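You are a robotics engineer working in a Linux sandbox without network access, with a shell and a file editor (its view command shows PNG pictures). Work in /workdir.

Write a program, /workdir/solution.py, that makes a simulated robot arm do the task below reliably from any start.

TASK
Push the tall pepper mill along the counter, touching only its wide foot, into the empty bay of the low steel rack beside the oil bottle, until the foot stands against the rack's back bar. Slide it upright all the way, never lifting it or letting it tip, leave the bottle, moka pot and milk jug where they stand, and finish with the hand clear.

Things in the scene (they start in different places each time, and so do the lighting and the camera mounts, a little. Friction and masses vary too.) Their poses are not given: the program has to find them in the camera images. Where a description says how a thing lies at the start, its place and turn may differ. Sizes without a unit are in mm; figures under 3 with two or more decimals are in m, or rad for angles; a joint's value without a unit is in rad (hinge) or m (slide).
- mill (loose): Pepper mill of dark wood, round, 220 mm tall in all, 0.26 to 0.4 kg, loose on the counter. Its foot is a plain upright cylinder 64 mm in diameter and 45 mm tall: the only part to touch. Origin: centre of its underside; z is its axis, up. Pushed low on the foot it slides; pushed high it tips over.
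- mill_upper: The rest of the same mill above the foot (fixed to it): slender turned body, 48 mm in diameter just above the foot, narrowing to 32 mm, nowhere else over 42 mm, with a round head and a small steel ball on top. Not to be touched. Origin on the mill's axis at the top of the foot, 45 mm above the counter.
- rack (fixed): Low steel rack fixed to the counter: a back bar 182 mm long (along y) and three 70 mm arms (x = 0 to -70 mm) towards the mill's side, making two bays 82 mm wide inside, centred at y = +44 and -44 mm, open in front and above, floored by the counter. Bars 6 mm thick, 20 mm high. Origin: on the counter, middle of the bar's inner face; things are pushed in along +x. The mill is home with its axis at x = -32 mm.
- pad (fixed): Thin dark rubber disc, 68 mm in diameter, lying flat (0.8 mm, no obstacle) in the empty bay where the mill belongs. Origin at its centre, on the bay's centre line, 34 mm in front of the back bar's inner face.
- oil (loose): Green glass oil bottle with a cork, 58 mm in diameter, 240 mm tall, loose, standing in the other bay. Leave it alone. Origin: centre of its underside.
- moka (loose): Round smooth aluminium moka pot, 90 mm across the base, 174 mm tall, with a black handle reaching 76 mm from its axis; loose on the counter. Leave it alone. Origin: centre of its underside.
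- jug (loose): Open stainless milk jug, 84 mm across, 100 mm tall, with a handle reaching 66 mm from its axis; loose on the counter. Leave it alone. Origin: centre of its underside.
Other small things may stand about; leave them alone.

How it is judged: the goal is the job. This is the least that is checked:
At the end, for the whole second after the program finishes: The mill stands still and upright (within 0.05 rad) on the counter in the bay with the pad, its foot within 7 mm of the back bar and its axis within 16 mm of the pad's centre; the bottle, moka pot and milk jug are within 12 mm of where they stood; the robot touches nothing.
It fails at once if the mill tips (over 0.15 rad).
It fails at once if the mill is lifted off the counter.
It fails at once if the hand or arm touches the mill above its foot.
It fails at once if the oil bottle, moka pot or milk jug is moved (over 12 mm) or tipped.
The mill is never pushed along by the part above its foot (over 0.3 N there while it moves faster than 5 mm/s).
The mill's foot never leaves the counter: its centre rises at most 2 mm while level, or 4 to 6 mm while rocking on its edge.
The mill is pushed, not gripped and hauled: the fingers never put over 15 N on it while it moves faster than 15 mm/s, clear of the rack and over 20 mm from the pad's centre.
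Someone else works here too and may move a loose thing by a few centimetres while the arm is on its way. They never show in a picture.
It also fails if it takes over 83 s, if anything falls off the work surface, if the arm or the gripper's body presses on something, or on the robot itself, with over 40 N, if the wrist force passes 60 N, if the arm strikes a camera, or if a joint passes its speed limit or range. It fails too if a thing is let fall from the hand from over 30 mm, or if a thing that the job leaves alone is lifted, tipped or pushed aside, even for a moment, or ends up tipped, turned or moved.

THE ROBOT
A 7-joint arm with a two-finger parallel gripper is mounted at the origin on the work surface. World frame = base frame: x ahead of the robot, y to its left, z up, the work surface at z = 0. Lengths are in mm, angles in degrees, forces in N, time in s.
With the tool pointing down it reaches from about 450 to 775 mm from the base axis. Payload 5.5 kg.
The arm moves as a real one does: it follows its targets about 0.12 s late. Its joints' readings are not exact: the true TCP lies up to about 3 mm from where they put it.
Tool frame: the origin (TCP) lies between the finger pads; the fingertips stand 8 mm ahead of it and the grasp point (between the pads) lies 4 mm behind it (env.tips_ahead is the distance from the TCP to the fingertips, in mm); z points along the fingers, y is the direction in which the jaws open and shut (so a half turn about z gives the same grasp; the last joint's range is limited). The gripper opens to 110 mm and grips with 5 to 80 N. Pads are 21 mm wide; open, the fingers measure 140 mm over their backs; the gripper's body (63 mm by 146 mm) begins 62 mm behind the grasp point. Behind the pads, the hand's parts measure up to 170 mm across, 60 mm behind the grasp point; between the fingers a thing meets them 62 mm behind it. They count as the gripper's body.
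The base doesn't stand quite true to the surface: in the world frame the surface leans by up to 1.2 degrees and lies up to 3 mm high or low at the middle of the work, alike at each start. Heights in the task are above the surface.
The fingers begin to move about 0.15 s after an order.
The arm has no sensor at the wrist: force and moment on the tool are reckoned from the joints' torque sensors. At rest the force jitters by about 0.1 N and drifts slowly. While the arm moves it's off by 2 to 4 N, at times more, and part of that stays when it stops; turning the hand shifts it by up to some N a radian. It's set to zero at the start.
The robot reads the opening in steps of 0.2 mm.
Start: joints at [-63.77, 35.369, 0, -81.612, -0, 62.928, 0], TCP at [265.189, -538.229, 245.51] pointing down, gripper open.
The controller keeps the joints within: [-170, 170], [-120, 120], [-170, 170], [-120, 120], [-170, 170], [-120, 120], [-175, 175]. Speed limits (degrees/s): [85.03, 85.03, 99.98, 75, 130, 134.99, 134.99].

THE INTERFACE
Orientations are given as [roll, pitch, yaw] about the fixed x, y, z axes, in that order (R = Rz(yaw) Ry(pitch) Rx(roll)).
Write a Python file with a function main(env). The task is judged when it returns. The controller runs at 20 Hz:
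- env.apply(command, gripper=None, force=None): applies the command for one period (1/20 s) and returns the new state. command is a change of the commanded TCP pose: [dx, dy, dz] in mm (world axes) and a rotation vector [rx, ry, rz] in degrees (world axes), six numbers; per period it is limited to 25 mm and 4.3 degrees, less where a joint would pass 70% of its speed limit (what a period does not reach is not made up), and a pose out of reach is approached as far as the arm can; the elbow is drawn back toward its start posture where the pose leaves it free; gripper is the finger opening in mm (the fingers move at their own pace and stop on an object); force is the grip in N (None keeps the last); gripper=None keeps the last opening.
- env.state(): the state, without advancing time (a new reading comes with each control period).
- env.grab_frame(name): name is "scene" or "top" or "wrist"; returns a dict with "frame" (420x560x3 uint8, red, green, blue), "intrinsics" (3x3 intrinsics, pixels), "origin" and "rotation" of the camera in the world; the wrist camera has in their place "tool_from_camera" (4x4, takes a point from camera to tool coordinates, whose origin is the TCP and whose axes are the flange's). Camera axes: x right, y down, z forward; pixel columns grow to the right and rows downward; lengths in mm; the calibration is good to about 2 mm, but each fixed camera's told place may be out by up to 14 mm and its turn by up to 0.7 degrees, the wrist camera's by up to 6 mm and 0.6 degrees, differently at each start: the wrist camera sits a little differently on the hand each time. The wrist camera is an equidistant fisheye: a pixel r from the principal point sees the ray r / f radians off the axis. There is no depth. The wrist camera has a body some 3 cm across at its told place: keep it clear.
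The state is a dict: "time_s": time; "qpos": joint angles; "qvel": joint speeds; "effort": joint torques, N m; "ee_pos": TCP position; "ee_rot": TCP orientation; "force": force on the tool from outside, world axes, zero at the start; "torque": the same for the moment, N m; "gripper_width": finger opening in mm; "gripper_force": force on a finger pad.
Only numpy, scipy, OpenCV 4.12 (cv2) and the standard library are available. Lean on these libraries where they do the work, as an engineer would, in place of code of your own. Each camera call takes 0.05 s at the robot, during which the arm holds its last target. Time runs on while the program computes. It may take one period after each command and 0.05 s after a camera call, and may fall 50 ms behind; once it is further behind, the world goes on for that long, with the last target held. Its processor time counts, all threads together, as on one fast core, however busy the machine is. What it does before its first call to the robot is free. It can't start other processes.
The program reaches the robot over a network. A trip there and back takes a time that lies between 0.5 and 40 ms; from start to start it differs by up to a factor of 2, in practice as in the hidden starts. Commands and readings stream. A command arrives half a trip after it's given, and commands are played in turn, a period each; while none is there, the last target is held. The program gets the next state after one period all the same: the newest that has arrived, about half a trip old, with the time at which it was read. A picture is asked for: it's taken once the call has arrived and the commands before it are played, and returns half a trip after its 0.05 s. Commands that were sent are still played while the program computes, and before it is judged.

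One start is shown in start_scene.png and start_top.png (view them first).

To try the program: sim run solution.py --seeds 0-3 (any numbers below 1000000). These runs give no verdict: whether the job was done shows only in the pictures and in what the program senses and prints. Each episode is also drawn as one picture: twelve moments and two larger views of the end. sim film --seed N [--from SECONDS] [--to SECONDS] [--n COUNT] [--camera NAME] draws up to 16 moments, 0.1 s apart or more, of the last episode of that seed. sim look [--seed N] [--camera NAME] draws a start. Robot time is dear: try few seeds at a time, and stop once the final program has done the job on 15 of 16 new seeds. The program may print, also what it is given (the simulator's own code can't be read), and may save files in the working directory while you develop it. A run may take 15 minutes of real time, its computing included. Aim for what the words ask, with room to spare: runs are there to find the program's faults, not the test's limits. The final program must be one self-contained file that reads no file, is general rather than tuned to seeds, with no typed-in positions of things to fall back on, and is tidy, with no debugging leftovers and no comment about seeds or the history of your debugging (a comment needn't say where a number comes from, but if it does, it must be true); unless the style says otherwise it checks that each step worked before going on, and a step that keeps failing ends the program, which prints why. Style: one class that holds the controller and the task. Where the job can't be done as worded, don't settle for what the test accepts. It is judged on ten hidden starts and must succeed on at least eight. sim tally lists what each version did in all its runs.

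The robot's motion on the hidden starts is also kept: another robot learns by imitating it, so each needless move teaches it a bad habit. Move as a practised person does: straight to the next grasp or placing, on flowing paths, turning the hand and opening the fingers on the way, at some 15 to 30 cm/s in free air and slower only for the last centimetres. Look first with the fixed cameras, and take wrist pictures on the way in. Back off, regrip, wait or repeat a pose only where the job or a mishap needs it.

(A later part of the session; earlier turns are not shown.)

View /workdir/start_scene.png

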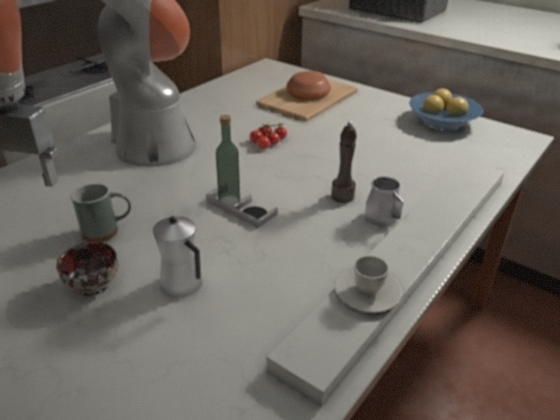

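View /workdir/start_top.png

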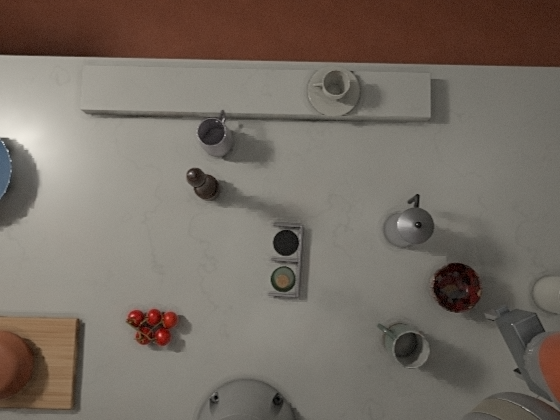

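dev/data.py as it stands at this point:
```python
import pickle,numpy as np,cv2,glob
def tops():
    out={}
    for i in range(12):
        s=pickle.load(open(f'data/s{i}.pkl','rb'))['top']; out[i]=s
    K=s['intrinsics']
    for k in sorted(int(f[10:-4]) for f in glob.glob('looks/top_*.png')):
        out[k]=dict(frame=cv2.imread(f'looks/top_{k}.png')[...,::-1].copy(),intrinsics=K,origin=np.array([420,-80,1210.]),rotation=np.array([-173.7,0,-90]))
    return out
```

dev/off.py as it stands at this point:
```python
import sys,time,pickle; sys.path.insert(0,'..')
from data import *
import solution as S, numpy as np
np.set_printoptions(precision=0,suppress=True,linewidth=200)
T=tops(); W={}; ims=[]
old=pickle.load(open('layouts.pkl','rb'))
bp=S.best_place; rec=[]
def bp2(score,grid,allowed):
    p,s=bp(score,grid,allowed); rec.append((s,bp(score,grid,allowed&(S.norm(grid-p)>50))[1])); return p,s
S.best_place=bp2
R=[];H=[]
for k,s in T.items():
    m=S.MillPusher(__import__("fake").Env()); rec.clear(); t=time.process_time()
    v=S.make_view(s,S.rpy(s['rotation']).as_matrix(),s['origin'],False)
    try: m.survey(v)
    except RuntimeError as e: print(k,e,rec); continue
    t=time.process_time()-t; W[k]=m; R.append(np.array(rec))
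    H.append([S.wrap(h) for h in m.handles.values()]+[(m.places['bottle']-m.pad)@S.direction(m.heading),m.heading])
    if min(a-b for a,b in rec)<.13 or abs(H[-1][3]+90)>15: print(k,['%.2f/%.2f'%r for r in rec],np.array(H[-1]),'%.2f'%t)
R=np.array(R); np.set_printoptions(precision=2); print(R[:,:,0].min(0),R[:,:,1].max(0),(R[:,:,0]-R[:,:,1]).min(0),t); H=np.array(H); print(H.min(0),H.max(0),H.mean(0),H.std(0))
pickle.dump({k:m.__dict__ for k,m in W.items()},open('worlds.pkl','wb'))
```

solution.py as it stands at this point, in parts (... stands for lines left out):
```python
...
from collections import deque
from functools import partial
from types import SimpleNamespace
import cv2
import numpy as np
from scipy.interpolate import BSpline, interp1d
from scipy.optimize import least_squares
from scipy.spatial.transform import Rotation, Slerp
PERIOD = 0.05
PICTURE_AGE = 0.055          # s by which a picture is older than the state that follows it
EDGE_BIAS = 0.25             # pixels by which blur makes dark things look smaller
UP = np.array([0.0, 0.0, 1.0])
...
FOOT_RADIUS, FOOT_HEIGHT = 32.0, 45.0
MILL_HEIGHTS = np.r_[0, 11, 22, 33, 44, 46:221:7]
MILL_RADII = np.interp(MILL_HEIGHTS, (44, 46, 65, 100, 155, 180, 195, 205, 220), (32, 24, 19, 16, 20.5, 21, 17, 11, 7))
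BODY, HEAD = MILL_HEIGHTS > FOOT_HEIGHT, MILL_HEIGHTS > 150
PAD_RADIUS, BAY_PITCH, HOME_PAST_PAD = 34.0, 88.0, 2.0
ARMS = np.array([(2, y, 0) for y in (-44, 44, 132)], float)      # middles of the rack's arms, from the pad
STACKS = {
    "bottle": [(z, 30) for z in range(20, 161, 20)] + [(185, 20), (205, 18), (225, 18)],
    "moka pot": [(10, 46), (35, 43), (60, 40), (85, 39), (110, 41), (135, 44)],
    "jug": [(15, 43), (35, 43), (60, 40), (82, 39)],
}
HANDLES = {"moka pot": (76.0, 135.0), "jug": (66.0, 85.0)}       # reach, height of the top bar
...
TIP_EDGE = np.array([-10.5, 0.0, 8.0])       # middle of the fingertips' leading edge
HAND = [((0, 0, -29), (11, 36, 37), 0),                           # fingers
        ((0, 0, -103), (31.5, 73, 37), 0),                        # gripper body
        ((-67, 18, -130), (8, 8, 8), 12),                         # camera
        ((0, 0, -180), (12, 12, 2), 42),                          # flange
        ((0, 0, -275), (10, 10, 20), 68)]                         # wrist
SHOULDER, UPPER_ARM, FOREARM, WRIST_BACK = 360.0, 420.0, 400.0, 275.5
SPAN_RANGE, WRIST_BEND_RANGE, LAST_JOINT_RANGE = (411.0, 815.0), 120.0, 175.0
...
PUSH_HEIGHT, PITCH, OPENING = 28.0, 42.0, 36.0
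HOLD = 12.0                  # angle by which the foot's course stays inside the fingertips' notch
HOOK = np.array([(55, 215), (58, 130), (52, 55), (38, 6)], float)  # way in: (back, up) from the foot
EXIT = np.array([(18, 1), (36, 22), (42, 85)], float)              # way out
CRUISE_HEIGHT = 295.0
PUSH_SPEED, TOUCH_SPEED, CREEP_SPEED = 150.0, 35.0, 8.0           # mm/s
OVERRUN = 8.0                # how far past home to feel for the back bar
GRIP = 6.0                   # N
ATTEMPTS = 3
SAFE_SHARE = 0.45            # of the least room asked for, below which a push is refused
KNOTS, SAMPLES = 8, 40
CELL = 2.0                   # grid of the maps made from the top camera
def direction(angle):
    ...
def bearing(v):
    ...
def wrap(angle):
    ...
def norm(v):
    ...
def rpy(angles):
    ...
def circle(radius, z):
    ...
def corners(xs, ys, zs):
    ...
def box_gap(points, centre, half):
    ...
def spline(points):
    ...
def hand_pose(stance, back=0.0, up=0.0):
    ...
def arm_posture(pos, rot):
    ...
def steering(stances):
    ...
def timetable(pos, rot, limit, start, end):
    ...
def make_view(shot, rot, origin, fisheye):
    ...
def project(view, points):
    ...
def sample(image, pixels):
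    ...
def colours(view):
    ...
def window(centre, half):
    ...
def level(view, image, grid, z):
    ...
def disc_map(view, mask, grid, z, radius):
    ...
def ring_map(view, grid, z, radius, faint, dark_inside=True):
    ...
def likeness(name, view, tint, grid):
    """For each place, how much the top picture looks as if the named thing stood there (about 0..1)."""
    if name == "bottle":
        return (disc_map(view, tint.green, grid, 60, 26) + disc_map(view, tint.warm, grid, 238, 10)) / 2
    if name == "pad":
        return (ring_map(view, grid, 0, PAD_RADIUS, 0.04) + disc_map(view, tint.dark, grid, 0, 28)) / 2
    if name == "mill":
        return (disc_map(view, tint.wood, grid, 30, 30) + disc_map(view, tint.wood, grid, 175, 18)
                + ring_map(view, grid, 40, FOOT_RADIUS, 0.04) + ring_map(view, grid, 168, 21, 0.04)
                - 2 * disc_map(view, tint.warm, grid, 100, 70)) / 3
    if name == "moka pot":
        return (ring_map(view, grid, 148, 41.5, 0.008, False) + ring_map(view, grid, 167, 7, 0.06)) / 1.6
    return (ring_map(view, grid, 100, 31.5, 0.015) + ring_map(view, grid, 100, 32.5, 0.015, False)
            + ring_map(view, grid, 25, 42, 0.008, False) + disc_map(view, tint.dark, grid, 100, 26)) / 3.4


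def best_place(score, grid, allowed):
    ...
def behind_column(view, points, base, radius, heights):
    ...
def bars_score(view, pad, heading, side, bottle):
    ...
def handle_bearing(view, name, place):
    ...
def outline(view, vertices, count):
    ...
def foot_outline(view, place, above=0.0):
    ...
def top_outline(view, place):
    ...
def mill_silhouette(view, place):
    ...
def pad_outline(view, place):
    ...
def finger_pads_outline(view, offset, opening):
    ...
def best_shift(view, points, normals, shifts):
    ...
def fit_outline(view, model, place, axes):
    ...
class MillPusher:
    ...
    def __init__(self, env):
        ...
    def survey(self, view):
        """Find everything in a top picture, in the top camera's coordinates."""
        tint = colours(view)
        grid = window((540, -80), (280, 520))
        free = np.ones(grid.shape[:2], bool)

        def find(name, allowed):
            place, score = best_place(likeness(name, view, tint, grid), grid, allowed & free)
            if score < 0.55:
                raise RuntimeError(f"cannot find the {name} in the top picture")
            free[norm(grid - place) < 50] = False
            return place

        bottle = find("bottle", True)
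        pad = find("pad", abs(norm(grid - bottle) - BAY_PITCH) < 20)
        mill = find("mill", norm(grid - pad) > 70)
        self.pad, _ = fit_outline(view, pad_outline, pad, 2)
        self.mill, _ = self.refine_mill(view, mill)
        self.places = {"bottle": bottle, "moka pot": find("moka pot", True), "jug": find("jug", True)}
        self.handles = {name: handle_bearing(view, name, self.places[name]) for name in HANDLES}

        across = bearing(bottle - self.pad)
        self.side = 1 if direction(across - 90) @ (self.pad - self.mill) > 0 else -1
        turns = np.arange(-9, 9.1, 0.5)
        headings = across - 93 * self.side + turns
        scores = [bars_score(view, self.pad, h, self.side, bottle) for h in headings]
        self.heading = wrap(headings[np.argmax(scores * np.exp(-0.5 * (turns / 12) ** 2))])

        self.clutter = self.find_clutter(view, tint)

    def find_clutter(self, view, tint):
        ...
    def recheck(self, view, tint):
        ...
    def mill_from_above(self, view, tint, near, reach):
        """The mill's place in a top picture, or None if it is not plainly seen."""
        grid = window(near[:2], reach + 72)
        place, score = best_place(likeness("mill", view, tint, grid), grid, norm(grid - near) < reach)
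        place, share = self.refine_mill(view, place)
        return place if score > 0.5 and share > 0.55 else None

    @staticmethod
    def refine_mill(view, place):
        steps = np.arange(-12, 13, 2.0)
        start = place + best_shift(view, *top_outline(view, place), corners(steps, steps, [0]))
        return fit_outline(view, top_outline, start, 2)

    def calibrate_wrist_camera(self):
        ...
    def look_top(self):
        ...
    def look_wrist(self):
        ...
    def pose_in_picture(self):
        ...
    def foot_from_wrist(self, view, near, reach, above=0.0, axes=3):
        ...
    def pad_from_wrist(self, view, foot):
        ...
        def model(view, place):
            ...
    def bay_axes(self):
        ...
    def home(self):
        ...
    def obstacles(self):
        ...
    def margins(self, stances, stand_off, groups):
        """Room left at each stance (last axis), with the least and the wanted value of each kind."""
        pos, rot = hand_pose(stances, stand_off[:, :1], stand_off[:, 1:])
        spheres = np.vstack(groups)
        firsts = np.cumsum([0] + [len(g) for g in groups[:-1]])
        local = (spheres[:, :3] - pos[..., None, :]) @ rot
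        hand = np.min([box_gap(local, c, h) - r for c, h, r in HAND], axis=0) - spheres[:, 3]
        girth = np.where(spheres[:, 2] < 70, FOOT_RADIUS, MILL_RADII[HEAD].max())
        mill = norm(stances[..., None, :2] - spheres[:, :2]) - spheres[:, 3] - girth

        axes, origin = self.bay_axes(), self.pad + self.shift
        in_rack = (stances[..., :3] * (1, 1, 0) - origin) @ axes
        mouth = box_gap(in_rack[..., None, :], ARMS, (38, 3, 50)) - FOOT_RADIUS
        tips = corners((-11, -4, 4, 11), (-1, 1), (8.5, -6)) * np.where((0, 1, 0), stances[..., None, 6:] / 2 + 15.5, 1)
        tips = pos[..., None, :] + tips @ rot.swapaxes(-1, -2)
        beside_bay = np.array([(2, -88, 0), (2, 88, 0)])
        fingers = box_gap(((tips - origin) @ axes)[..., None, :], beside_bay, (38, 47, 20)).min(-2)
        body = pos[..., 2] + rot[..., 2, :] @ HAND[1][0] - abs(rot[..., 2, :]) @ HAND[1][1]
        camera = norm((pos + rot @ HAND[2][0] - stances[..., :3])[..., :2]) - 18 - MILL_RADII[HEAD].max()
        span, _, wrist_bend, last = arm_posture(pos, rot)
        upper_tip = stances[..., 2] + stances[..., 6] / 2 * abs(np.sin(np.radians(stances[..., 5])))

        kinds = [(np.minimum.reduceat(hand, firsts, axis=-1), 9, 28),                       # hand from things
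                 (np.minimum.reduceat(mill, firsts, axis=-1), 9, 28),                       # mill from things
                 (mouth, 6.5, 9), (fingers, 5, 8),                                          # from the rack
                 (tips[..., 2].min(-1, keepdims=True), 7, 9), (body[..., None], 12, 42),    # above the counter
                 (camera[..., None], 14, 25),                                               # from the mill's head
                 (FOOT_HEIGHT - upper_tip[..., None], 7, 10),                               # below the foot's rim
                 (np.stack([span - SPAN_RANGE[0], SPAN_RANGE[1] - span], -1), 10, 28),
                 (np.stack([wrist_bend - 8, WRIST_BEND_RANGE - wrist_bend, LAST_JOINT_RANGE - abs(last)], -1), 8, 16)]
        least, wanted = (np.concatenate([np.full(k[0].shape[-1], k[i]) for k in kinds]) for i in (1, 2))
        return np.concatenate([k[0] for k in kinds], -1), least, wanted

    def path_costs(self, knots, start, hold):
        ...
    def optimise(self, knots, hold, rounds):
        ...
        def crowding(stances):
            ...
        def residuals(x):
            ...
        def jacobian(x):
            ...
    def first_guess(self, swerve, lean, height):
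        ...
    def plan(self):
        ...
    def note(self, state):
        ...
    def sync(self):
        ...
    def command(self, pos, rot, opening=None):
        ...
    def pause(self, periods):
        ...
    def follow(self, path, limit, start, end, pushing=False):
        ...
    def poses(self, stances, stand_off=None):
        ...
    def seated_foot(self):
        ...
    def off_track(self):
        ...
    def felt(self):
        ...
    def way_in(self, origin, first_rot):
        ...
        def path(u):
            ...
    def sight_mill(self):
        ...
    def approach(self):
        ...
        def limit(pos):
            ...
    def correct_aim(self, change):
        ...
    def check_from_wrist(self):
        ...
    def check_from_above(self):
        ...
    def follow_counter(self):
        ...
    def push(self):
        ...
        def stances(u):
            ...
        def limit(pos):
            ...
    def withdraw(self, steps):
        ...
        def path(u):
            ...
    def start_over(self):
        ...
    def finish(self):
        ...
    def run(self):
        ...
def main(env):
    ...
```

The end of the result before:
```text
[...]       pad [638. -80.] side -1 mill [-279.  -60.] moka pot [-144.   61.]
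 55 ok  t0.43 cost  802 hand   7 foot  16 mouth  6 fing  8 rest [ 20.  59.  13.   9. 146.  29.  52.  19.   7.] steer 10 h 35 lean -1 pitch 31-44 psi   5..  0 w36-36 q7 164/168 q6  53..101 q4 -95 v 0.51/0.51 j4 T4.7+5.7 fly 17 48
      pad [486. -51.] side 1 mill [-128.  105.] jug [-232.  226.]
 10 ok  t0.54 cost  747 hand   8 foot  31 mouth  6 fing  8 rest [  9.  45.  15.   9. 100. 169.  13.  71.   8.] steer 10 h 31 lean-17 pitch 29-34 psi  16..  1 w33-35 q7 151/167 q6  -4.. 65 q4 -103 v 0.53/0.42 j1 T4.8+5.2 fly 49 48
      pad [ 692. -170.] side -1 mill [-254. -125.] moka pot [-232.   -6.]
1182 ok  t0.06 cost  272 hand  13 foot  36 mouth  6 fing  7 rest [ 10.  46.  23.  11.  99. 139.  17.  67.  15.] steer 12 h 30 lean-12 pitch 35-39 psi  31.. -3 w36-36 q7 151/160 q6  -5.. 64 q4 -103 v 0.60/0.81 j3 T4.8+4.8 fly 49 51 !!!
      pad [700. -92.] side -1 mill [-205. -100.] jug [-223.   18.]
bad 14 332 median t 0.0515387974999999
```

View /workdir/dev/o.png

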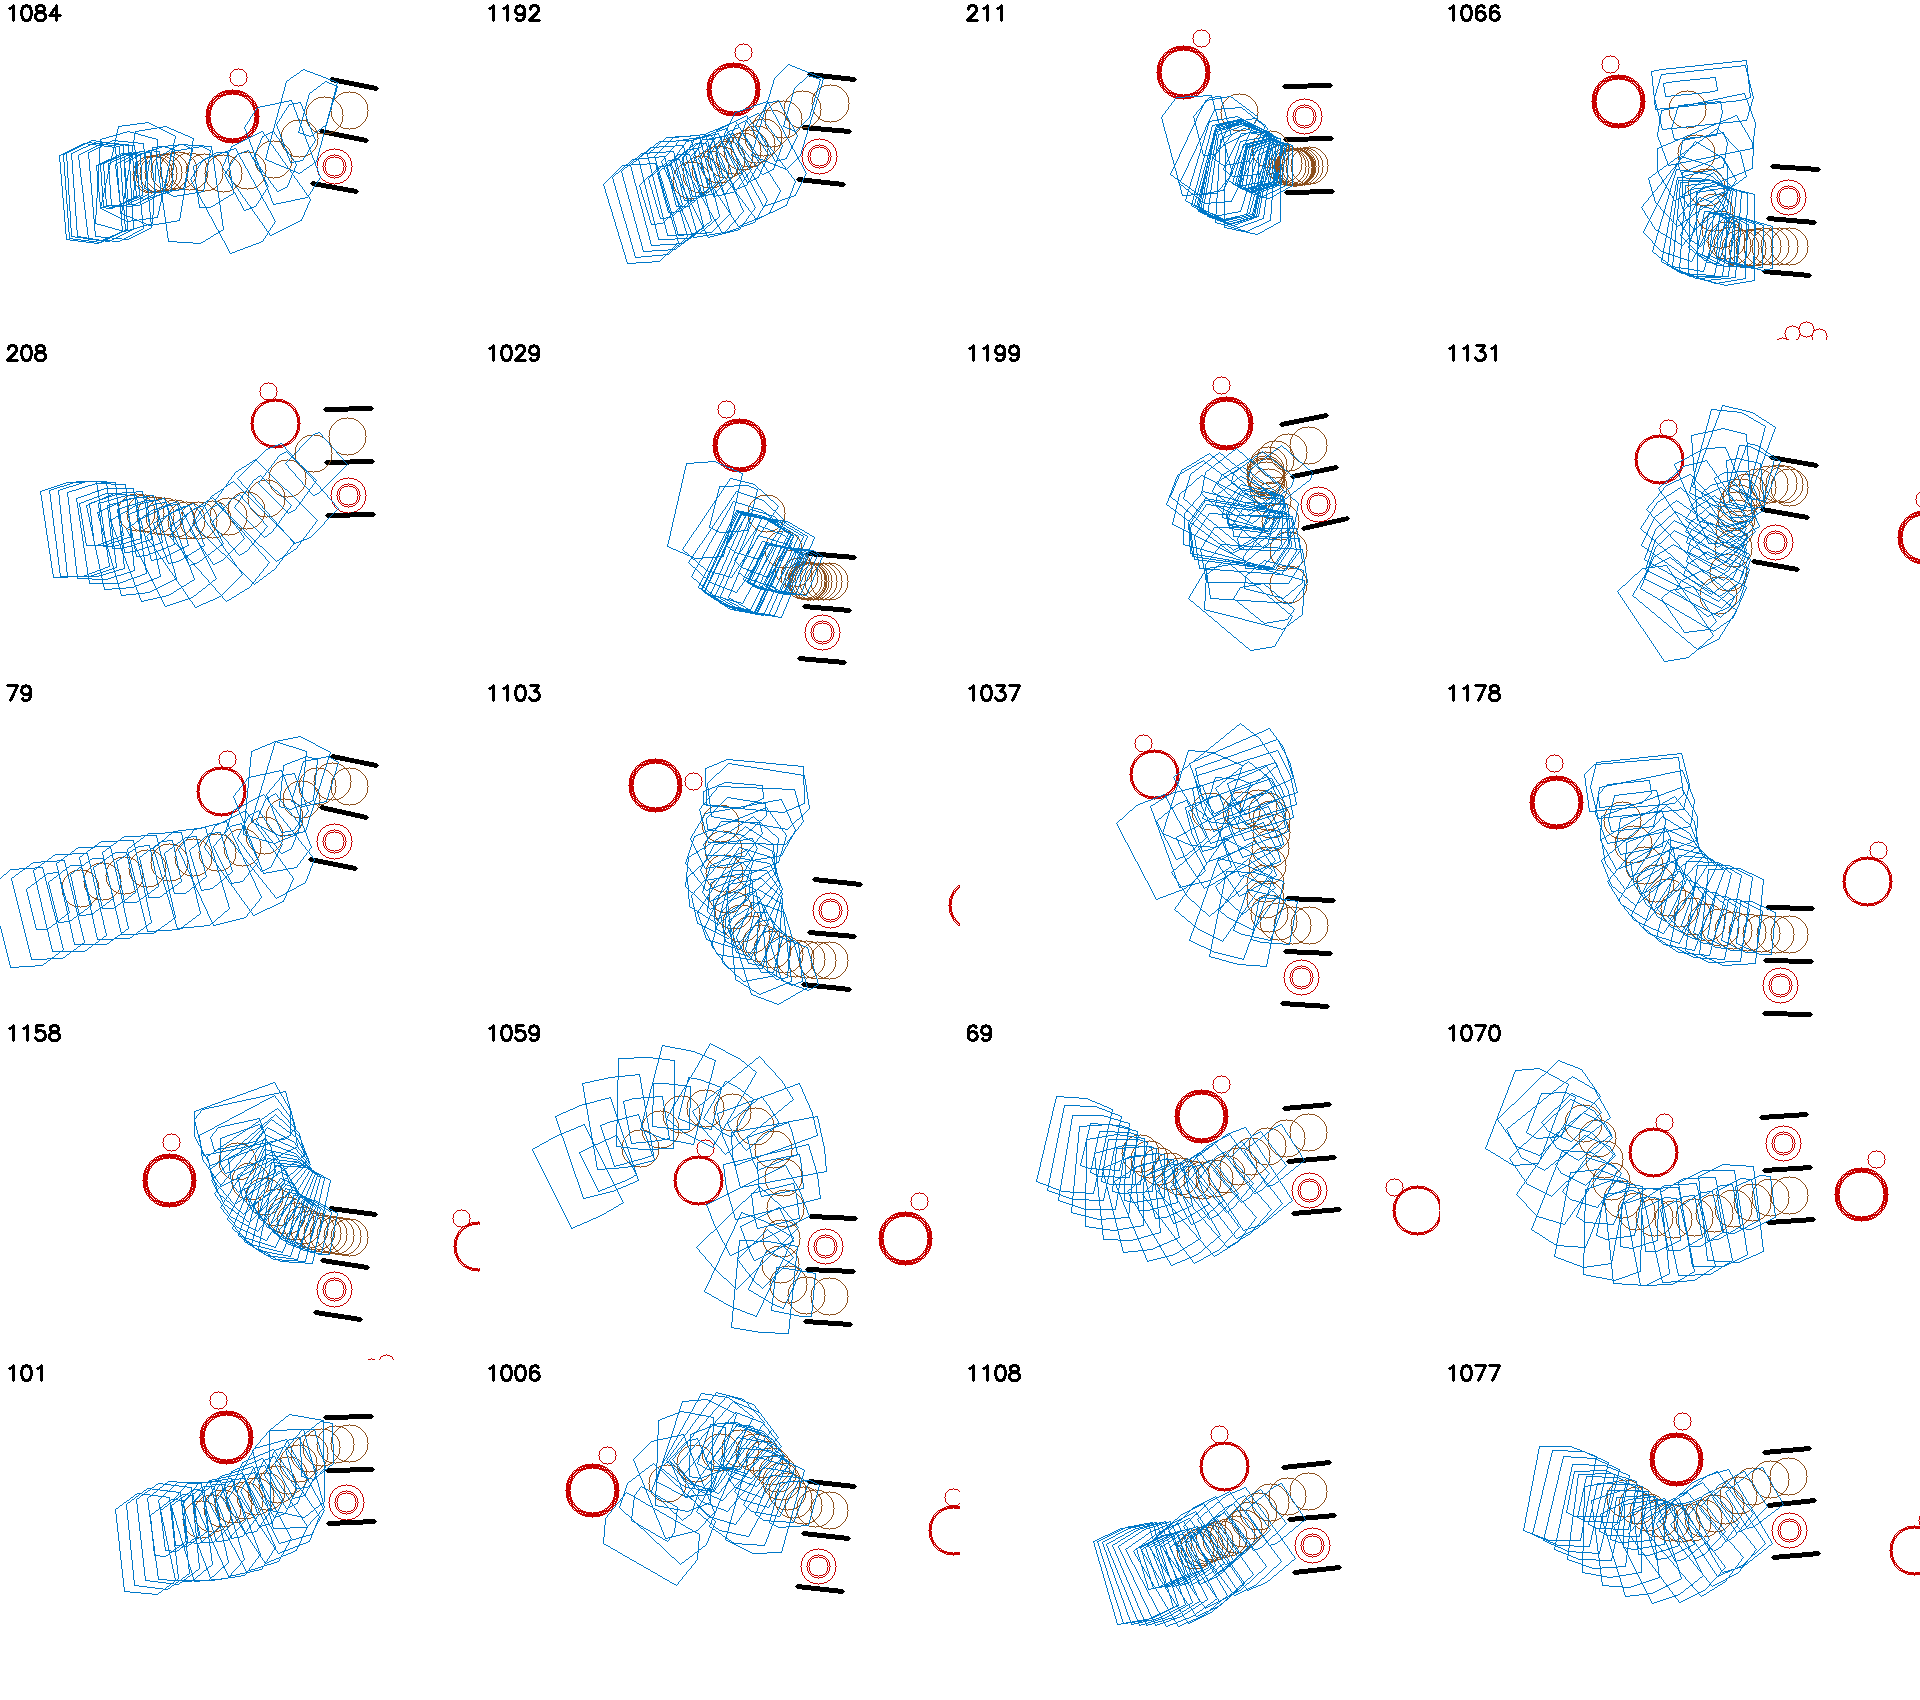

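```bash
cd /workdir/dev && python3 -c "
import cv2,numpy as np
I=[cv2.imread(f'looks/top_{k}.png') for k in (1081,1184,1010)]
cv2.imwrite('o2.png',cv2.convertScaleAbs(np.hstack(I),alpha=1.5))"
cat > gs.py <<'E'
import sys,time,pickle,importlib; sys.path.insert(0,'..')
import solution as S, numpy as np, fake
from multiprocessing import Pool
np.set_printoptions(precision=0,suppress=True,linewidth=220)
W=pickle.load(open('worlds.pkl','rb'))
HARD=[1084,1192,211,1066,208,1029,1199,1131,79,1103,1037,69,1108,1077]
def mk(k):
    m=S.MillPusher(fake.Env()); m.__dict__.update({a:b for a,b in W[k].items() if a not in('basis','history','env')}); m.foot=m.mill.copy(); return m
def desc(m,kn):
    s=S.spline(kn)(np.linspace(0,1,150)); g=m.obstacles(); n=len(g); r=m.margins(s,np.zeros((len(s),2)),g)[0].min(0)
    return 'hand%4.0f foot%4.0f mouth%3.0f fing%3.0f'%(r[:n].min(),r[n:2*n].min(),r[2*n:2*n+3].min(),r[2*n+3:-9].min())+' rest %s'%r[-9:]+' steer%3.0f'%S.steering(s)[1].min()+' h%3.0f lean%3.0f..%3.0f pitch%3.0f-%2.0f psi%4.0f..%3.0f w%2.0f-%2.0f L%.0f'%(s[0,2],s[0,5],s[-1,5],s[:,4].min(),s[:,4].max(),s[0,3]-m.heading,s[-1,3]-m.heading,s[:,6].min(),s[:,6].max(),S.norm(np.diff(s[:,:2],axis=0)).sum())
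def one(k):
    m=mk(k); rng=np.random.default_rng(0); R=[]
    for i in range(40):
        gs=(rng.uniform(-200,200),rng.uniform(-30,30),rng.uniform(28,37)); kn=m.first_guess(*gs); kn[:,4]=p=rng.uniform(25,65); d=rng.uniform(-40,40); kn[:,3]+=d
        kn,c,ok=m.optimise(kn,0,120); R.append((not ok,c,kn,np.r_[gs,p,d]))
    R.sort(key=lambda r:r[:2]); b=R[0]
    return '%4d %s n%2d c%5.0f '%(k,'BAD' if b[0] else 'ok ',sum(not r[0] for r in R),b[1])+desc(m,b[2])+' %s'%b[3]
if __name__=='__main__':
    for l in Pool(4).map(one,HARD): print(l)
E
OMP_NUM_THREADS=1 python3 gs.py; nproc
```

View /workdir/dev/o2.png

```text
1084 BAD n 0 c16480 hand -15 foot  20 mouth-11 fing -1 rest [ 19.  27.  27.   6.  26. 115.  15.  37.   6.] steer -1 h 38 lean  1..  1 pitch 36-68 psi  22.. 52 w26-38 L369 [-48.  -4.  32.  64.  22.]
1192 BAD n 0 c 7698 hand  -6 foot  11 mouth -6 fing -5 rest [ 11.  20.  32.   6. 100. 245.  25.  67.   5.] steer  0 h 35 lean-12..-13 pitch 39-60 psi  33.. 41 w17-34 L266 [75. -7. 29. 54.  2.]
 211 BAD n 0 c10617 hand  -1 foot  18 mouth -4 fing  9 rest [  6.  40.  15.   7. 140. 173.  24.  63.   7.] steer-33 h 30 lean-22..-19 pitch 28-35 psi  14.. -2 w30-46 L156 [-47.  30.  37.  52.  12.]
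1066 BAD n 0 c 6519 hand  19 foot  20 mouth  6 fing  5 rest [  7.  41.  13.  13. 119.   8.  47.  16.   7.] steer 12 h 28 lean 14.. 13 pitch  1-40 psi -79..  4 w33-38 L319 [-38. -18.  29.  48. -16.]
 208 BAD n 0 c 6181 hand  -3 foot   4 mouth-12 fing -3 rest [ 12.  15.  46.   7. 139.  27.  39.  25.   6.] steer  3 h 35 lean-10..-11 pitch 45-65 psi  10.. 40 w10-36 L405 [75. -7. 29. 54.  2.]
1029 BAD n 0 c 3679 hand   7 foot  23 mouth  5 fing 12 rest [  6.  29.  57.   6.  23. 117.  39.  42.   8.] steer 10 h 31 lean 31.. 27 pitch 22-32 psi-106..  3 w26-33 L412 [-103.   23.   30.   30.  -17.]
1199 BAD n 0 c 5377 hand   2 foot   7 mouth  1 fing  4 rest [  5.  11.  38.   6.   7. 223.  18.  63.  41.] steer -8 h 32 lean 21.. 18 pitch 24-60 psi  37.. 37 w30-41 L280 [125.  10.  37.  62.  20.]
1131 BAD n 0 c 3160 hand   3 foot   8 mouth  3 fing  8 rest [ 11.  40.  23.   7.   9. 127.  21.  53.  38.] steer  2 h 33 lean 16.. 11 pitch 28-44 psi  45..  8 w36-39 L257 [ 55. -14.  28.  26.  25.]
  79 BAD n 0 c 3298 hand  -2 foot  25 mouth -0 fing 15 rest [ 12.  49.  13.   7.  81. 129.   5.  61.   6.] steer 11 h 33 lean-16..-18 pitch 28-34 psi  24.. -5 w29-33 L498 [-76. -14.  36.  60.   1.]
1103 BAD n 0 c 3147 hand   8 foot  23 mouth  7 fing 15 rest [ 6. 29. 50.  6. 73. 33. 45. 23.  7.] steer 11 h 31 lean 30.. 28 pitch 15-33 psi -90.. 21 w29-31 L346 [  5.  26.  29.  59. -35.]
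1037 ok  n 8 c 2600 hand   6 foot  22 mouth  4 fing  5 rest [ 16.  48.  13.   7. 119.   9.  26.  19.   6.] steer  7 h 35 lean -8.. -6 pitch 32-47 psi  32..-14 w36-37 L352 [94. 13. 36. 30. 18.]
  69 BAD n 0 c 1646 hand   3 foot  25 mouth  2 fing -2 rest [14. 29. 39.  7. 79. 56. 24. 35. 10.] steer  6 h 36 lean -7.. -7 pitch 42-59 psi -17.. 28 w19-36 L311 [-122.    2.   33.   29.   39.]
1108 BAD n 0 c 1254 hand   6 foot  19 mouth  3 fing -1 rest [ 14.  29.  38.   7.  98. 278.  34.  67.   8.] steer  7 h 36 lean -8.. -8 pitch 42-58 psi  30.. 29 w19-35 L217 [ 29. -30.  35.  64.   7.]
1077 ok  n 4 c 1117 hand   6 foot  23 mouth  4 fing  2 rest [11. 27. 26.  7. 82. 58. 18. 37.  8.] steer  6 h 34 lean-11..-12 pitch 36-55 psi -17.. 25 w20-36 L308 [ 46. -28.  34.  26.  21.]
4
```

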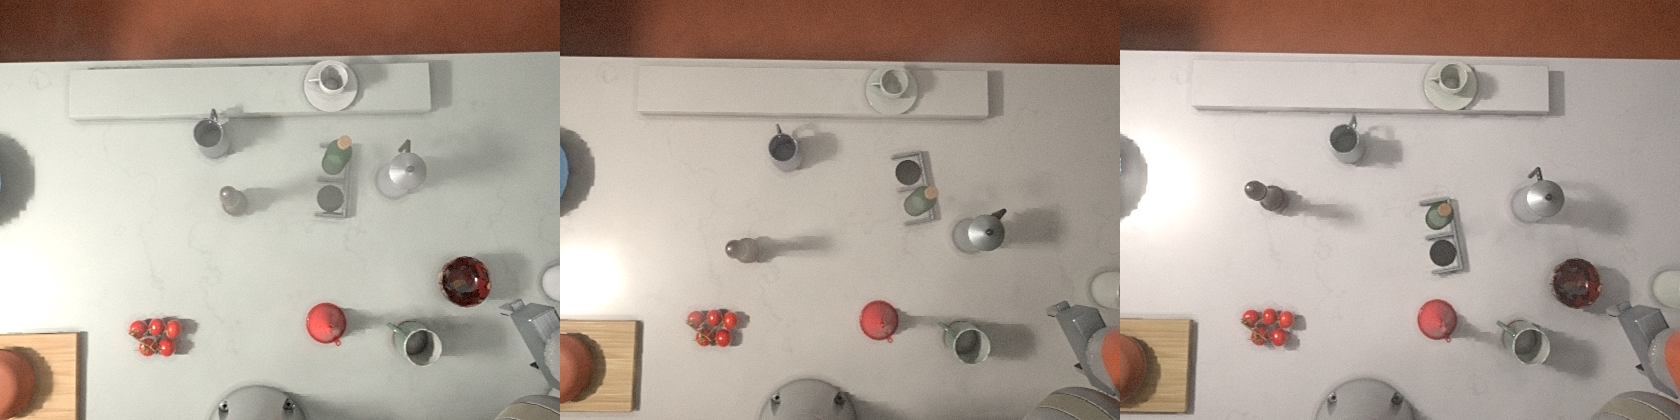

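```bash
cd /workdir/dev && cat > ms.py <<'E'
import sys,pickle; sys.path.insert(0,'..')
from data import *
import solution as S, numpy as np
from multiprocessing import Pool
np.set_printoptions(precision=2,suppress=True,linewidth=200)
T=tops(); W=pickle.load(open('worlds.pkl','rb'))
px={1081:(234,202),1184:(190,250)}
def one(k):
    s=T[k]; v=S.make_view(s,S.rpy(s['rotation']).as_matrix(),s['origin'],False); t=S.colours(v); grid=S.window((540,-80),(280,520))
    if k in W: p=W[k]['mill']
    else: p=grid.reshape(-1,3)[S.norm(S.project(v,grid+30*S.UP)-px[k]).argmin()]; p=S.MillPusher.refine_mill(v,p)[0]
    F=np.array([S.disc_map(v,t.wood,grid,30,30),S.disc_map(v,t.wood,grid,175,18),S.ring_map(v,grid,40,32,.04),S.ring_map(v,grid,168,21,.04),S.disc_map(v,t.warm,grid,100,70),
       S.disc_map(v,t.dark,grid,30,30),S.disc_map(v,t.dark,grid,175,18),S.disc_map(v,t.dark,grid,100,70),S.ring_map(v,grid,40,32,.015),S.ring_map(v,grid,168,21,.015),S.disc_map(v,t.warm,grid,30,30),S.disc_map(v,t.warm,grid,175,18),S.disc_map(v,t.green,grid,60,26),S.disc_map(v,t.vivid,grid,60,26)])
    d=S.norm(grid-p); free=d>50
    if k in W: free&=(S.norm(grid-W[k]['pad'])>70)&(S.norm(grid-W[k]['places']['bottle'])>50)
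    else: free&=grid[...,1]>50
    keep=free&(F[8]+F[9]+F[0]+F[1]>.45)
    return k,F[:,d<12].astype('f2'),F[:,keep].astype('f2'),grid[keep].astype('f2'),S.MillPusher.refine_mill(v,p)[1],cv2.getRectSubPix(s['frame'][...,::-1].copy(),(70,70),tuple(S.project(v,p+80*S.UP)))
if __name__=='__main__':
    R=Pool(4).map(one,list(T)); pickle.dump(R,open('ms.pkl','wb'))
    sc=lambda F:(F[0]+F[1]+F[2]+F[3]-2*F[4])/3
    R.sort(key=lambda r:sc(r[1]).max())
    for r in R[:10]: print(r[0],r[1][:,sc(r[1]).argmax()],'share %.2f'%r[4])
    cv2.imwrite('o2.png',np.vstack([np.hstack([cv2.resize(r[5],None,fx=4,fy=4,interpolation=cv2.INTER_CUBIC) for r in R[i:i+5]]) for i in(0,5)]))
    print(sorted((round(r[4],2),r[0]) for r in R)[:14])
E
OMP_NUM_THREADS=1 python3 ms.py
```

View /workdir/dev/o2.png

```text
1081 [ 0.06  0.06  0.62  0.55  0.06  0.58  0.54  0.17  0.78  0.65  0.25  0.24  0.   -0.  ] share 0.97
1184 [ 0.13  0.23  0.59  0.66  0.08  0.69  0.72  0.22  0.7   0.75  0.3   0.36  0.   -0.  ] share 1.00
1010 [ 0.39  0.37  0.55  0.71  0.17  0.97  0.87  0.34  0.57  0.77  0.58  0.54  0.   -0.  ] share 1.00
59 [ 0.6   0.59  0.59  0.56  0.24  0.95  0.92  0.36  0.7   0.57  0.73  0.71 -0.    0.  ] share 0.60
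1040 [0.65 0.44 0.68 0.42 0.16 0.98 0.84 0.29 0.76 0.43 0.75 0.56 0.   0.  ] share 1.00
1077 [ 0.62  0.58  0.62  0.71  0.21  0.94  0.91  0.31  0.67  0.77  0.78  0.72 -0.   -0.  ] share 1.00
125 [0.77 0.67 0.52 0.69 0.26 0.99 0.97 0.37 0.53 0.73 0.86 0.77 0.   0.  ] share 1.00
1150 [ 0.75  0.52  0.61  0.71  0.22  0.99  0.86  0.34  0.64  0.78  0.81  0.6   0.   -0.  ] share 0.98
90 [ 0.71  0.6   0.53  0.78  0.24  0.96  0.94  0.33  0.56  0.83  0.81  0.72  0.   -0.  ] share 0.97
1016 [0.57 0.5  0.77 0.66 0.16 0.99 0.83 0.28 0.84 0.74 0.75 0.68 0.   0.  ] share 1.00
[(0.29, 61), (0.55, 1087), (0.58, 1125), (0.59, 1037), (0.6, 59), (0.61, 1050), (0.62, 31), (0.62, 91), (0.63, 1085), (0.63, 1101), (0.63, 1154), (0.64, 1045), (0.67, 1029), (0.67, 1196)]
```

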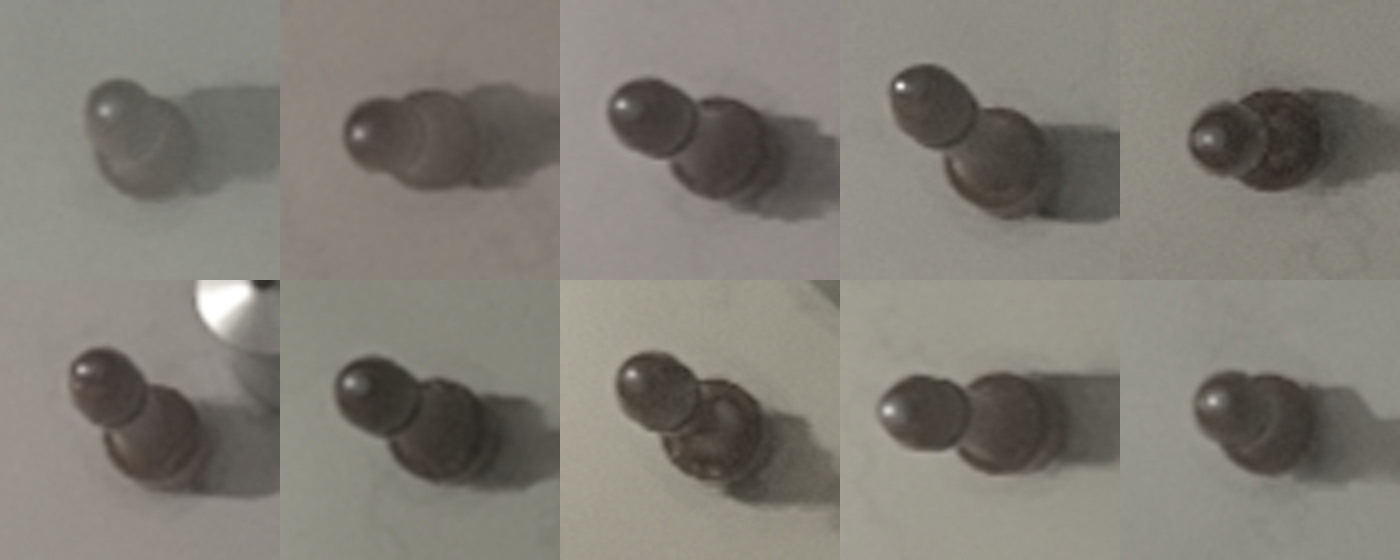

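```bash
cd /workdir/dev && cat > ms2.py <<'E'
import pickle,numpy as np
np.set_printoptions(precision=2,suppress=True,linewidth=200)
R=pickle.load(open('ms.pkl','rb')); W=pickle.load(open('worlds.pkl','rb'))
R=[(r[0],r[1].astype('f4'),r[2].astype('f4'),r[3].astype('f4')) for r in R]
# 0 wood foot,1 wood head,2 ring40 .04,3 ring168 .04,4 warm70,5 dark foot,6 dark head,7 dark70,8 ring40 .015,9 ring168 .015,10 warm foot,11 warm head,12 green,13 vivid
def ev(name,f,excl=False):
    o=[]
    for k,P,N,G in R:
        n=f(N)
        if excl and k in W:
            for q in W[k]['places'].values(): n=np.where(np.hypot(*(G-q).T[:2])<50,-9,n)
        o.append((f(P).max(),n.max(),k,*G[n.argmax()][:2]))
    o=np.array(o); d=o[:,0]-o[:,1]; print(name,excl,'pos',np.sort(o[:,0])[:5],'neg',np.sort(o[:,1])[-4:],'margin',np.sort(d)[:5],o[d.argsort()[:3],2:].astype(int).tolist())
for e in(False,True):
  ev('old',lambda F:(F[0]+F[1]+F[2]+F[3]-2*F[4])/3,e)
  ev('a',lambda F:(.5*(F[0]+F[1])+F[8]+F[9]-F[4])/2.3,e)
  ev('b',lambda F:(.5*(F[10]+F[11])+F[8]+F[9]-F[4])/2.3,e)
  ev('c',lambda F:(.5*(F[10]+F[11])+F[8]+F[9]-F[4]-F[13])/2.3,e)
  ev('d',lambda F:(.5*(F[0]+F[1])+2*np.minimum(F[8],F[9])-F[4])/2.1,e)
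  ev('e',lambda F:(.4*(F[0]+F[1])+F[8]+1.5*F[9]-F[4]-F[13])/2.5,e)
  ev('f',lambda F:(.5*(F[0]+F[1])+F[8]+F[9]-F[4]-.5*F[13])/2.3,e)
E
python3 ms2.py
```

```text
old False pos [0.39 0.48 0.56 0.62 0.62] neg [0.66 0.67 0.69 0.7 ] margin [0.06 0.13 0.14 0.17 0.18] [[1010, 408, -480], [115, 408, 188], [1081, 752, 118]]
a False pos [0.62 0.68 0.68 0.71 0.71] neg [0.79 0.8  0.81 0.83] margin [0.01 0.05 0.07 0.08 0.09] [[115, 408, 188], [80, 464, 166], [93, 466, 190]]
b False pos [0.7  0.74 0.76 0.76 0.76] neg [0.8  0.82 0.83 0.84] margin [-0.01  0.05  0.07  0.07  0.08] [[115, 408, 188], [80, 464, 166], [4, 484, 152]]
c False pos [0.51 0.51 0.53 0.54 0.54] neg [0.8  0.8  0.83 0.84] margin [-0.24 -0.09 -0.07 -0.06 -0.06] [[115, 408, 186], [87, 404, 190], [1095, 506, 254]]
d False pos [0.64 0.65 0.66 0.67 0.67] neg [0.83 0.84 0.86 0.87] margin [-0.    0.03  0.03  0.09  0.11] [[115, 408, 188], [1010, 572, 204], [98, 392, -484]]
e False pos [0.52 0.53 0.54 0.54 0.55] neg [0.85 0.85 0.86 0.9 ] margin [-0.22 -0.11 -0.07 -0.06 -0.06] [[115, 408, 186], [87, 406, 190], [108, 442, 218]]
f False pos [0.62 0.66 0.68 0.68 0.69] neg [0.79 0.79 0.81 0.83] margin [-0.1   0.02  0.05  0.07  0.07] [[115, 408, 188], [87, 404, 190], [80, 464, 166]]
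old True pos [0.39 0.48 0.56 0.62 0.62] neg [0.66 0.67 0.69 0.7 ] margin [0.06 0.13 0.14 0.17 0.18] [[1010, 408, -480], [115, 408, 188], [1081, 752, 118]]
a True pos [0.62 0.68 0.68 0.71 0.71] neg [0.79 0.8  0.81 0.83] margin [0.01 0.05 0.07 0.08 0.09] [[115, 408, 188], [80, 464, 166], [93, 466, 190]]
b True pos [0.7  0.74 0.76 0.76 0.76] neg [0.8  0.82 0.83 0.84] margin [-0.01  0.05  0.07  0.07  0.08] [[115, 408, 188], [80, 464, 166], [4, 484, 152]]
c True pos [0.51 0.51 0.53 0.54 0.54] neg [0.8  0.8  0.83 0.84] margin [-0.24 -0.09 -0.07 -0.06 -0.06] [[115, 408, 186], [87, 404, 190], [1095, 506, 254]]
d True pos [0.64 0.65 0.66 0.67 0.67] neg [0.83 0.84 0.86 0.87] margin [-0.    0.03  0.03  0.09  0.11] [[115, 408, 188], [1010, 572, 204], [98, 392, -484]]
e True pos [0.52 0.53 0.54 0.54 0.55] neg [0.85 0.85 0.86 0.9 ] margin [-0.22 -0.11 -0.07 -0.06 -0.06] [[115, 408, 186], [87, 406, 190], [108, 442, 218]]
f True pos [0.62 0.66 0.68 0.68 0.69] neg [0.79 0.79 0.81 0.83] margin [-0.1   0.02  0.05  0.07  0.07] [[115, 408, 188], [87, 404, 190], [80, 464, 166]]
```

```bash
cd /workdir/dev && cat > ms3.py <<'E'
import sys,pickle,time; sys.path.insert(0,'..')
from data import *
import solution as S, numpy as np
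from multiprocessing import Pool
np.set_printoptions(precision=2,suppress=True,linewidth=200)
T=tops(); W=pickle.load(open('worlds.pkl','rb'))
def one(k):
    s=T[k]; v=S.make_view(s,S.rpy(s['rotation']).as_matrix(),s['origin'],False); t=S.colours(v); grid=S.window((540,-80),(280,520))
    sc=(.7*(S.disc_map(v,t.wood,grid,30,30)+S.disc_map(v,t.wood,grid,175,18)-2*S.disc_map(v,t.warm,grid,100,70))+S.ring_map(v,grid,40,32,.025)+S.ring_map(v,grid,168,21,.025))/2.6
    free=np.ones(grid.shape[:2],bool)
    if k in W: free&=(S.norm(grid-W[k]['pad'])>70)&(S.norm(grid-W[k]['places']['bottle'])>50)
    else: free&=grid[...,1]>50
    o=[]
    for i in range(4):
        p,c=S.best_place(sc,grid,free); free&=S.norm(grid-p)>50; t0=time.process_time(); q,sh=S.MillPusher.refine_mill(v,p); o.append((c,sh,S.norm(q-W[k]['mill']) if k in W else 0,time.process_time()-t0))
    return k,np.array(o)
if __name__=='__main__':
    R=Pool(4).map(one,list(T))
    for f in(lambda r:r[1][0,0],lambda r:r[1][0,0]-r[1][1,0],lambda r:r[1][0,:2].sum()-r[1][1:,:2].sum(1).max(),lambda r:-r[1][0,2]):
        R.sort(key=f); print()
        for r in R[:5]: print(r[0],r[1][0],r[1][1:,:2].tolist().__repr__()[:0],r[1][1:,:2].ravel())
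E
OMP_NUM_THREADS=1 python3 ms3.py
```

```text

1081 [0.33 0.35 0.   0.01]  [0.32 0.97 0.28 0.35 0.28 0.41]
1184 [0.58 1.   0.   0.  ]  [0.37 0.4  0.32 0.37 0.3  0.57]
1010 [0.62 1.   0.   0.01]  [0.53 0.47 0.5  0.53 0.45 0.52]
59 [0.66 0.62 0.   0.01]  [0.35 0.42 0.33 0.5  0.33 0.34]
1040 [0.67 1.   0.   0.  ]  [0.48 0.48 0.48 0.52 0.45 0.48]

1081 [0.33 0.35 0.   0.01]  [0.32 0.97 0.28 0.35 0.28 0.41]
1010 [0.62 1.   0.   0.01]  [0.53 0.47 0.5  0.53 0.45 0.52]
115 [0.81 1.   0.   0.01]  [0.7  0.74 0.4  0.47 0.38 0.49]
80 [0.88 0.78 0.   0.01]  [0.77 0.55 0.41 0.38 0.38 0.47]
1185 [0.86 0.98 0.   0.01]  [0.74 0.67 0.39 0.48 0.35 0.41]

1081 [0.33 0.35 0.   0.01]  [0.32 0.97 0.28 0.35 0.28 0.41]
1101 [0.87 0.63 0.   0.  ]  [0.74 0.59 0.39 0.5  0.36 0.39]
31 [0.82 0.62 0.   0.01]  [0.47 0.7  0.41 0.38 0.38 0.4 ]
91 [0.92 0.65 0.   0.  ]  [0.53 0.74 0.38 0.42 0.34 0.41]
71 [0.76 0.8  0.   0.01]  [0.61 0.62 0.48 0.43 0.43 0.5 ]

1037 [0.81 0.82 6.53 0.01]  [0.52 0.43 0.46 0.56 0.36 0.53]
1078 [0.92 1.   0.01 0.  ]  [0.38 0.47 0.35 0.53 0.34 0.41]
1193 [0.85 0.92 0.01 0.  ]  [0.47 0.36 0.37 0.51 0.35 0.53]
1002 [0.83 1.   0.01 0.01]  [0.64 0.59 0.36 0.44 0.32 0.43]
1197 [0.91 1.   0.   0.01]  [0.51 0.52 0.34 0.36 0.34 0.51]
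```

```bash
cd /workdir && python3 - <<'E'
s=open('solution.py').read()
def rep(a,b):
    global s
    assert s.count(a)==1,(s.count(a),a)
    s=s.replace(a,b)
rep('''        return (disc_map(view, tint.wood, grid, 30, 30) + disc_map(view, tint.wood, grid, 175, 18)
                + ring_map(view, grid, 40, FOOT_RADIUS, 0.04) + ring_map(view, grid, 168, 21, 0.04)
                - 2 * disc_map(view, tint.warm, grid, 100, 70)) / 3
''','''        colour = (disc_map(view, tint.wood, grid, 30, 30) + disc_map(view, tint.wood, grid, 175, 18)
                  - 2 * disc_map(view, tint.warm, grid, 100, 70))
        shape = ring_map(view, grid, 40, FOOT_RADIUS, 0.025) + ring_map(view, grid, 168, 21, 0.025)
        return (0.7 * colour + shape) / 2.6
''')
rep('''        mill = find("mill", norm(grid - pad) > 70)
        self.pad, _ = fit_outline(view, pad_outline, pad, 2)
        self.mill, _ = self.refine_mill(view, mill)
''','''        self.pad, _ = fit_outline(view, pad_outline, pad, 2)
        self.mill, score, share = self.best_mill(view, tint, grid, free & (norm(grid - pad) > 70), 3)
        if score + share < 1.1:
            raise RuntimeError("cannot find the mill in the top picture")
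        free[norm(grid - self.mill) < 50] = False
''')
rep('''        place, score = best_place(likeness("mill", view, tint, grid), grid, norm(grid - near) < reach)
        place, share = self.refine_mill(view, place)
        return place if score > 0.5 and share > 0.55 else None

    @staticmethod
    def refine_mill(view, place):
        steps = np.arange(-12, 13, 2.0)
        start = place + best_shift(view, *top_outline(view, place), corners(steps, steps, [0]))
        return fit_outline(view, top_outline, start, 2)
''','''        place, score, share = self.best_mill(view, tint, grid, norm(grid - near) < reach, 1)
        return place if share > 0.55 and score + share > 1.15 else None

    @staticmethod
    def best_mill(view, tint, grid, allowed, count):
        """Fit the mill's outline at a few likely places. Returns the best place, its likeness and its fit."""
        scores, steps, found = likeness("mill", view, tint, grid), np.arange(-12, 13, 2.0), []
        for _ in range(count):
            place, score = best_place(scores, grid, allowed)
            allowed = allowed & (norm(grid - place) > 50)
            place += best_shift(view, *top_outline(view, place), corners(steps, steps, [0]))
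            place, share = fit_outline(view, top_outline, place, 2)
            found.append((place, score, share))
        return max(found, key=lambda f: f[1] + f[2])
''')
rep('''        camera = norm((pos + rot @ HAND[2][0] - stances[..., :3])[..., :2]) - 18 - MILL_RADII[HEAD].max()
''','''        camera = norm((pos + rot @ HAND[2][0] - stances[..., :3])[..., :2]) - 18 - MILL_RADII[HEAD].max()
        axis = (stances[..., None, :3] * (1, 1, 0) + MILL_HEIGHTS[BODY][::4, None] * UP - pos[..., None, :]) @ rot
        upper = (box_gap(axis, *HAND[1][:2]) - MILL_RADII[BODY][::4]).min(-1)
''')
rep('''                 (camera[..., None], 14, 25),                                               # from the mill's head
''','''                 (upper[..., None], 20, 25), (camera[..., None], 14, 25),                   # from the mill's body
''')
open('solution.py','w').write(s)
E
cd dev; cp worlds.pkl worlds_old.pkl; sed -i "s/R=np.array(R); np.set/R=np.array(R); O=pickle.load(open('worlds_old.pkl','rb')); print([(k,S.norm(m.mill-O[k]['mill'])) if k in O else (k,m.mill) for k,m in W.items() if k not in O or S.norm(m.mill-O[k]['mill'])>2]); np.set/; s/if min(a-b for a,b in rec)<.13 or/if min(a-b for a,b in rec[:3]+rec[5:])<.1 or/" off.py; sed -i 's/-9\]/-10]/g; s/\[-9:\]/[-10:]/g' pl.py gs.py; export OMP_NUM_THREADS=1; python3 off.py | tail
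cat > reach.py <<'E'
# upper bound: any number of stages
import sys; from gs import *
import heapq
hp0=S.hand_pose
def hpf(st,back=0.,up=0.):
    p,r=hp0(st,back,up); return p,r*np.array([-1,-1,1])
def one(a):
    k,flip,W_=a; m=mk(k); g=m.obstacles(); n=len(g)
    S.hand_pose=hpf if flip else hp0
    C=np.arange(0,360,15.); A=np.c_[S.direction(m.heading),S.direction(m.heading+90)]
    opts=np.array([(h,p,l,w) for h in(30,36) for p in(22,30,40,50,60) for l in(-25,-12,0,12,25) for w in W_])
    cache={}
    def feas(i,j):
        if (i,j) in cache: return cache[i,j]
        xy=m.home()+A@[8*i,8*j]; st=np.zeros((24,len(opts),7)); st[...,:2]=xy[:2]; st[...,2]=opts[:,0]; st[...,3]=m.heading+C[:,None]; st[...,4:]=opts[:,1:]
        room,least,_=m.margins(st.reshape(-1,7),np.zeros((24*len(opts),2)),g)
        ok=(room>.5*least).all(1).reshape(24,-1); notch=np.degrees(np.arcsin(opts[:,3]*np.cos(np.radians(opts[:,2]))/64))-8+(16 if i*i+j*j<12 else 0)
        cache[i,j]=(ok,notch); return cache[i,j]
    s=tuple(np.round((m.foot-m.home())@A/8).astype(int)); Q=[(0,0,s)]; seen=set()
    while Q and len(cache)<1500:
        _,d,c=heapq.heappop(Q)
        if c in seen: continue
        seen.add(c)
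        if c==(0,0): return d
        ok,notch=feas(*c)
        for e in[(1,0),(1,1),(1,-1),(0,1),(0,-1),(-1,1),(-1,-1),(-1,0),(2,1),(2,-1),(1,2),(1,-2)]:
            if (ok&(abs(S.wrap(np.degrees(np.arctan2(e[1],e[0]))-C))[:,None]<=notch)).any():
                t=(c[0]+e[0],c[1]+e[1]); L=d+8*np.hypot(*e); heapq.heappush(Q,(L+16*np.hypot(*t),L,t))
    return -1
if __name__=='__main__':
    K=HARD+[1178,1158]; J=[(k,f,w) for k in K for f,w in((0,(20,36)),(0,(20,36,54)),(1,(20,36)))]
    R=np.array(Pool(4).map(one,J,1)).reshape(-1,3)
    for k,r in zip(K,R): print(k,r)
E
time python3 reach.py
```

```text
1010 ['0.89/0.51', '0.97/0.41', '0.62/0.53', '0.53/0.50', '0.50/0.45', '0.85/0.65', '0.98/0.63'] [  4. -16.  -4. -79.] 0.29
1054 ['0.90/0.50', '0.98/0.37', '0.83/0.47', '0.47/0.37', '0.37/0.37', '0.90/0.81', '1.00/0.65'] [ -8.  12.  -5. -84.] 0.31
1081 ['0.98/0.50', '0.92/0.38', '0.51/0.44', '0.44/0.39', '0.39/0.33', '0.67/0.59', '0.94/0.68'] [ -8.  -8.  -2. -95.] 0.28
[(1037, np.float64(6.529032282917933)), (1081, array([575.,  46.,   0.])), (1184, array([457., 161.,   0.]))]
[0.7  0.91 0.51 0.26 0.24 0.67 0.72] [0.62 0.85 0.77 0.54 0.47 0.81 0.73] [0.18 0.13 0.06 0.   0.   0.08 0.14] 0.27703572299999735
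[ -92.   -116.    -11.18 -103.45] [ 72.    80.     4.22 -77.33] [ -4.07  -0.61  -4.52 -90.2 ] [20.47 24.57  2.73  6.77]
1084 [ -1.  -1. 627.]
1192 [ -1.  -1. 532.]
211 [-1. -1. -1.]
1066 [533. 373. 323.]
208 [ -1.  -1. 692.]
1029 [194. 176. 182.]
1199 [ -1.  -1. 396.]
1131 [272. 271. 277.]
79 [514. 514. 514.]
1103 [347. 325. 338.]
1037 [290. 283. 290.]
69 [-1. -1. -1.]
1108 [ -1.  -1. 219.]
1077 [ -1. 301. 363.]
1178 [357. 357. 357.]
1158 [228. 228. 228.]

real	3m29.853s
user	12m15.448s
sys	1m8.538s
```

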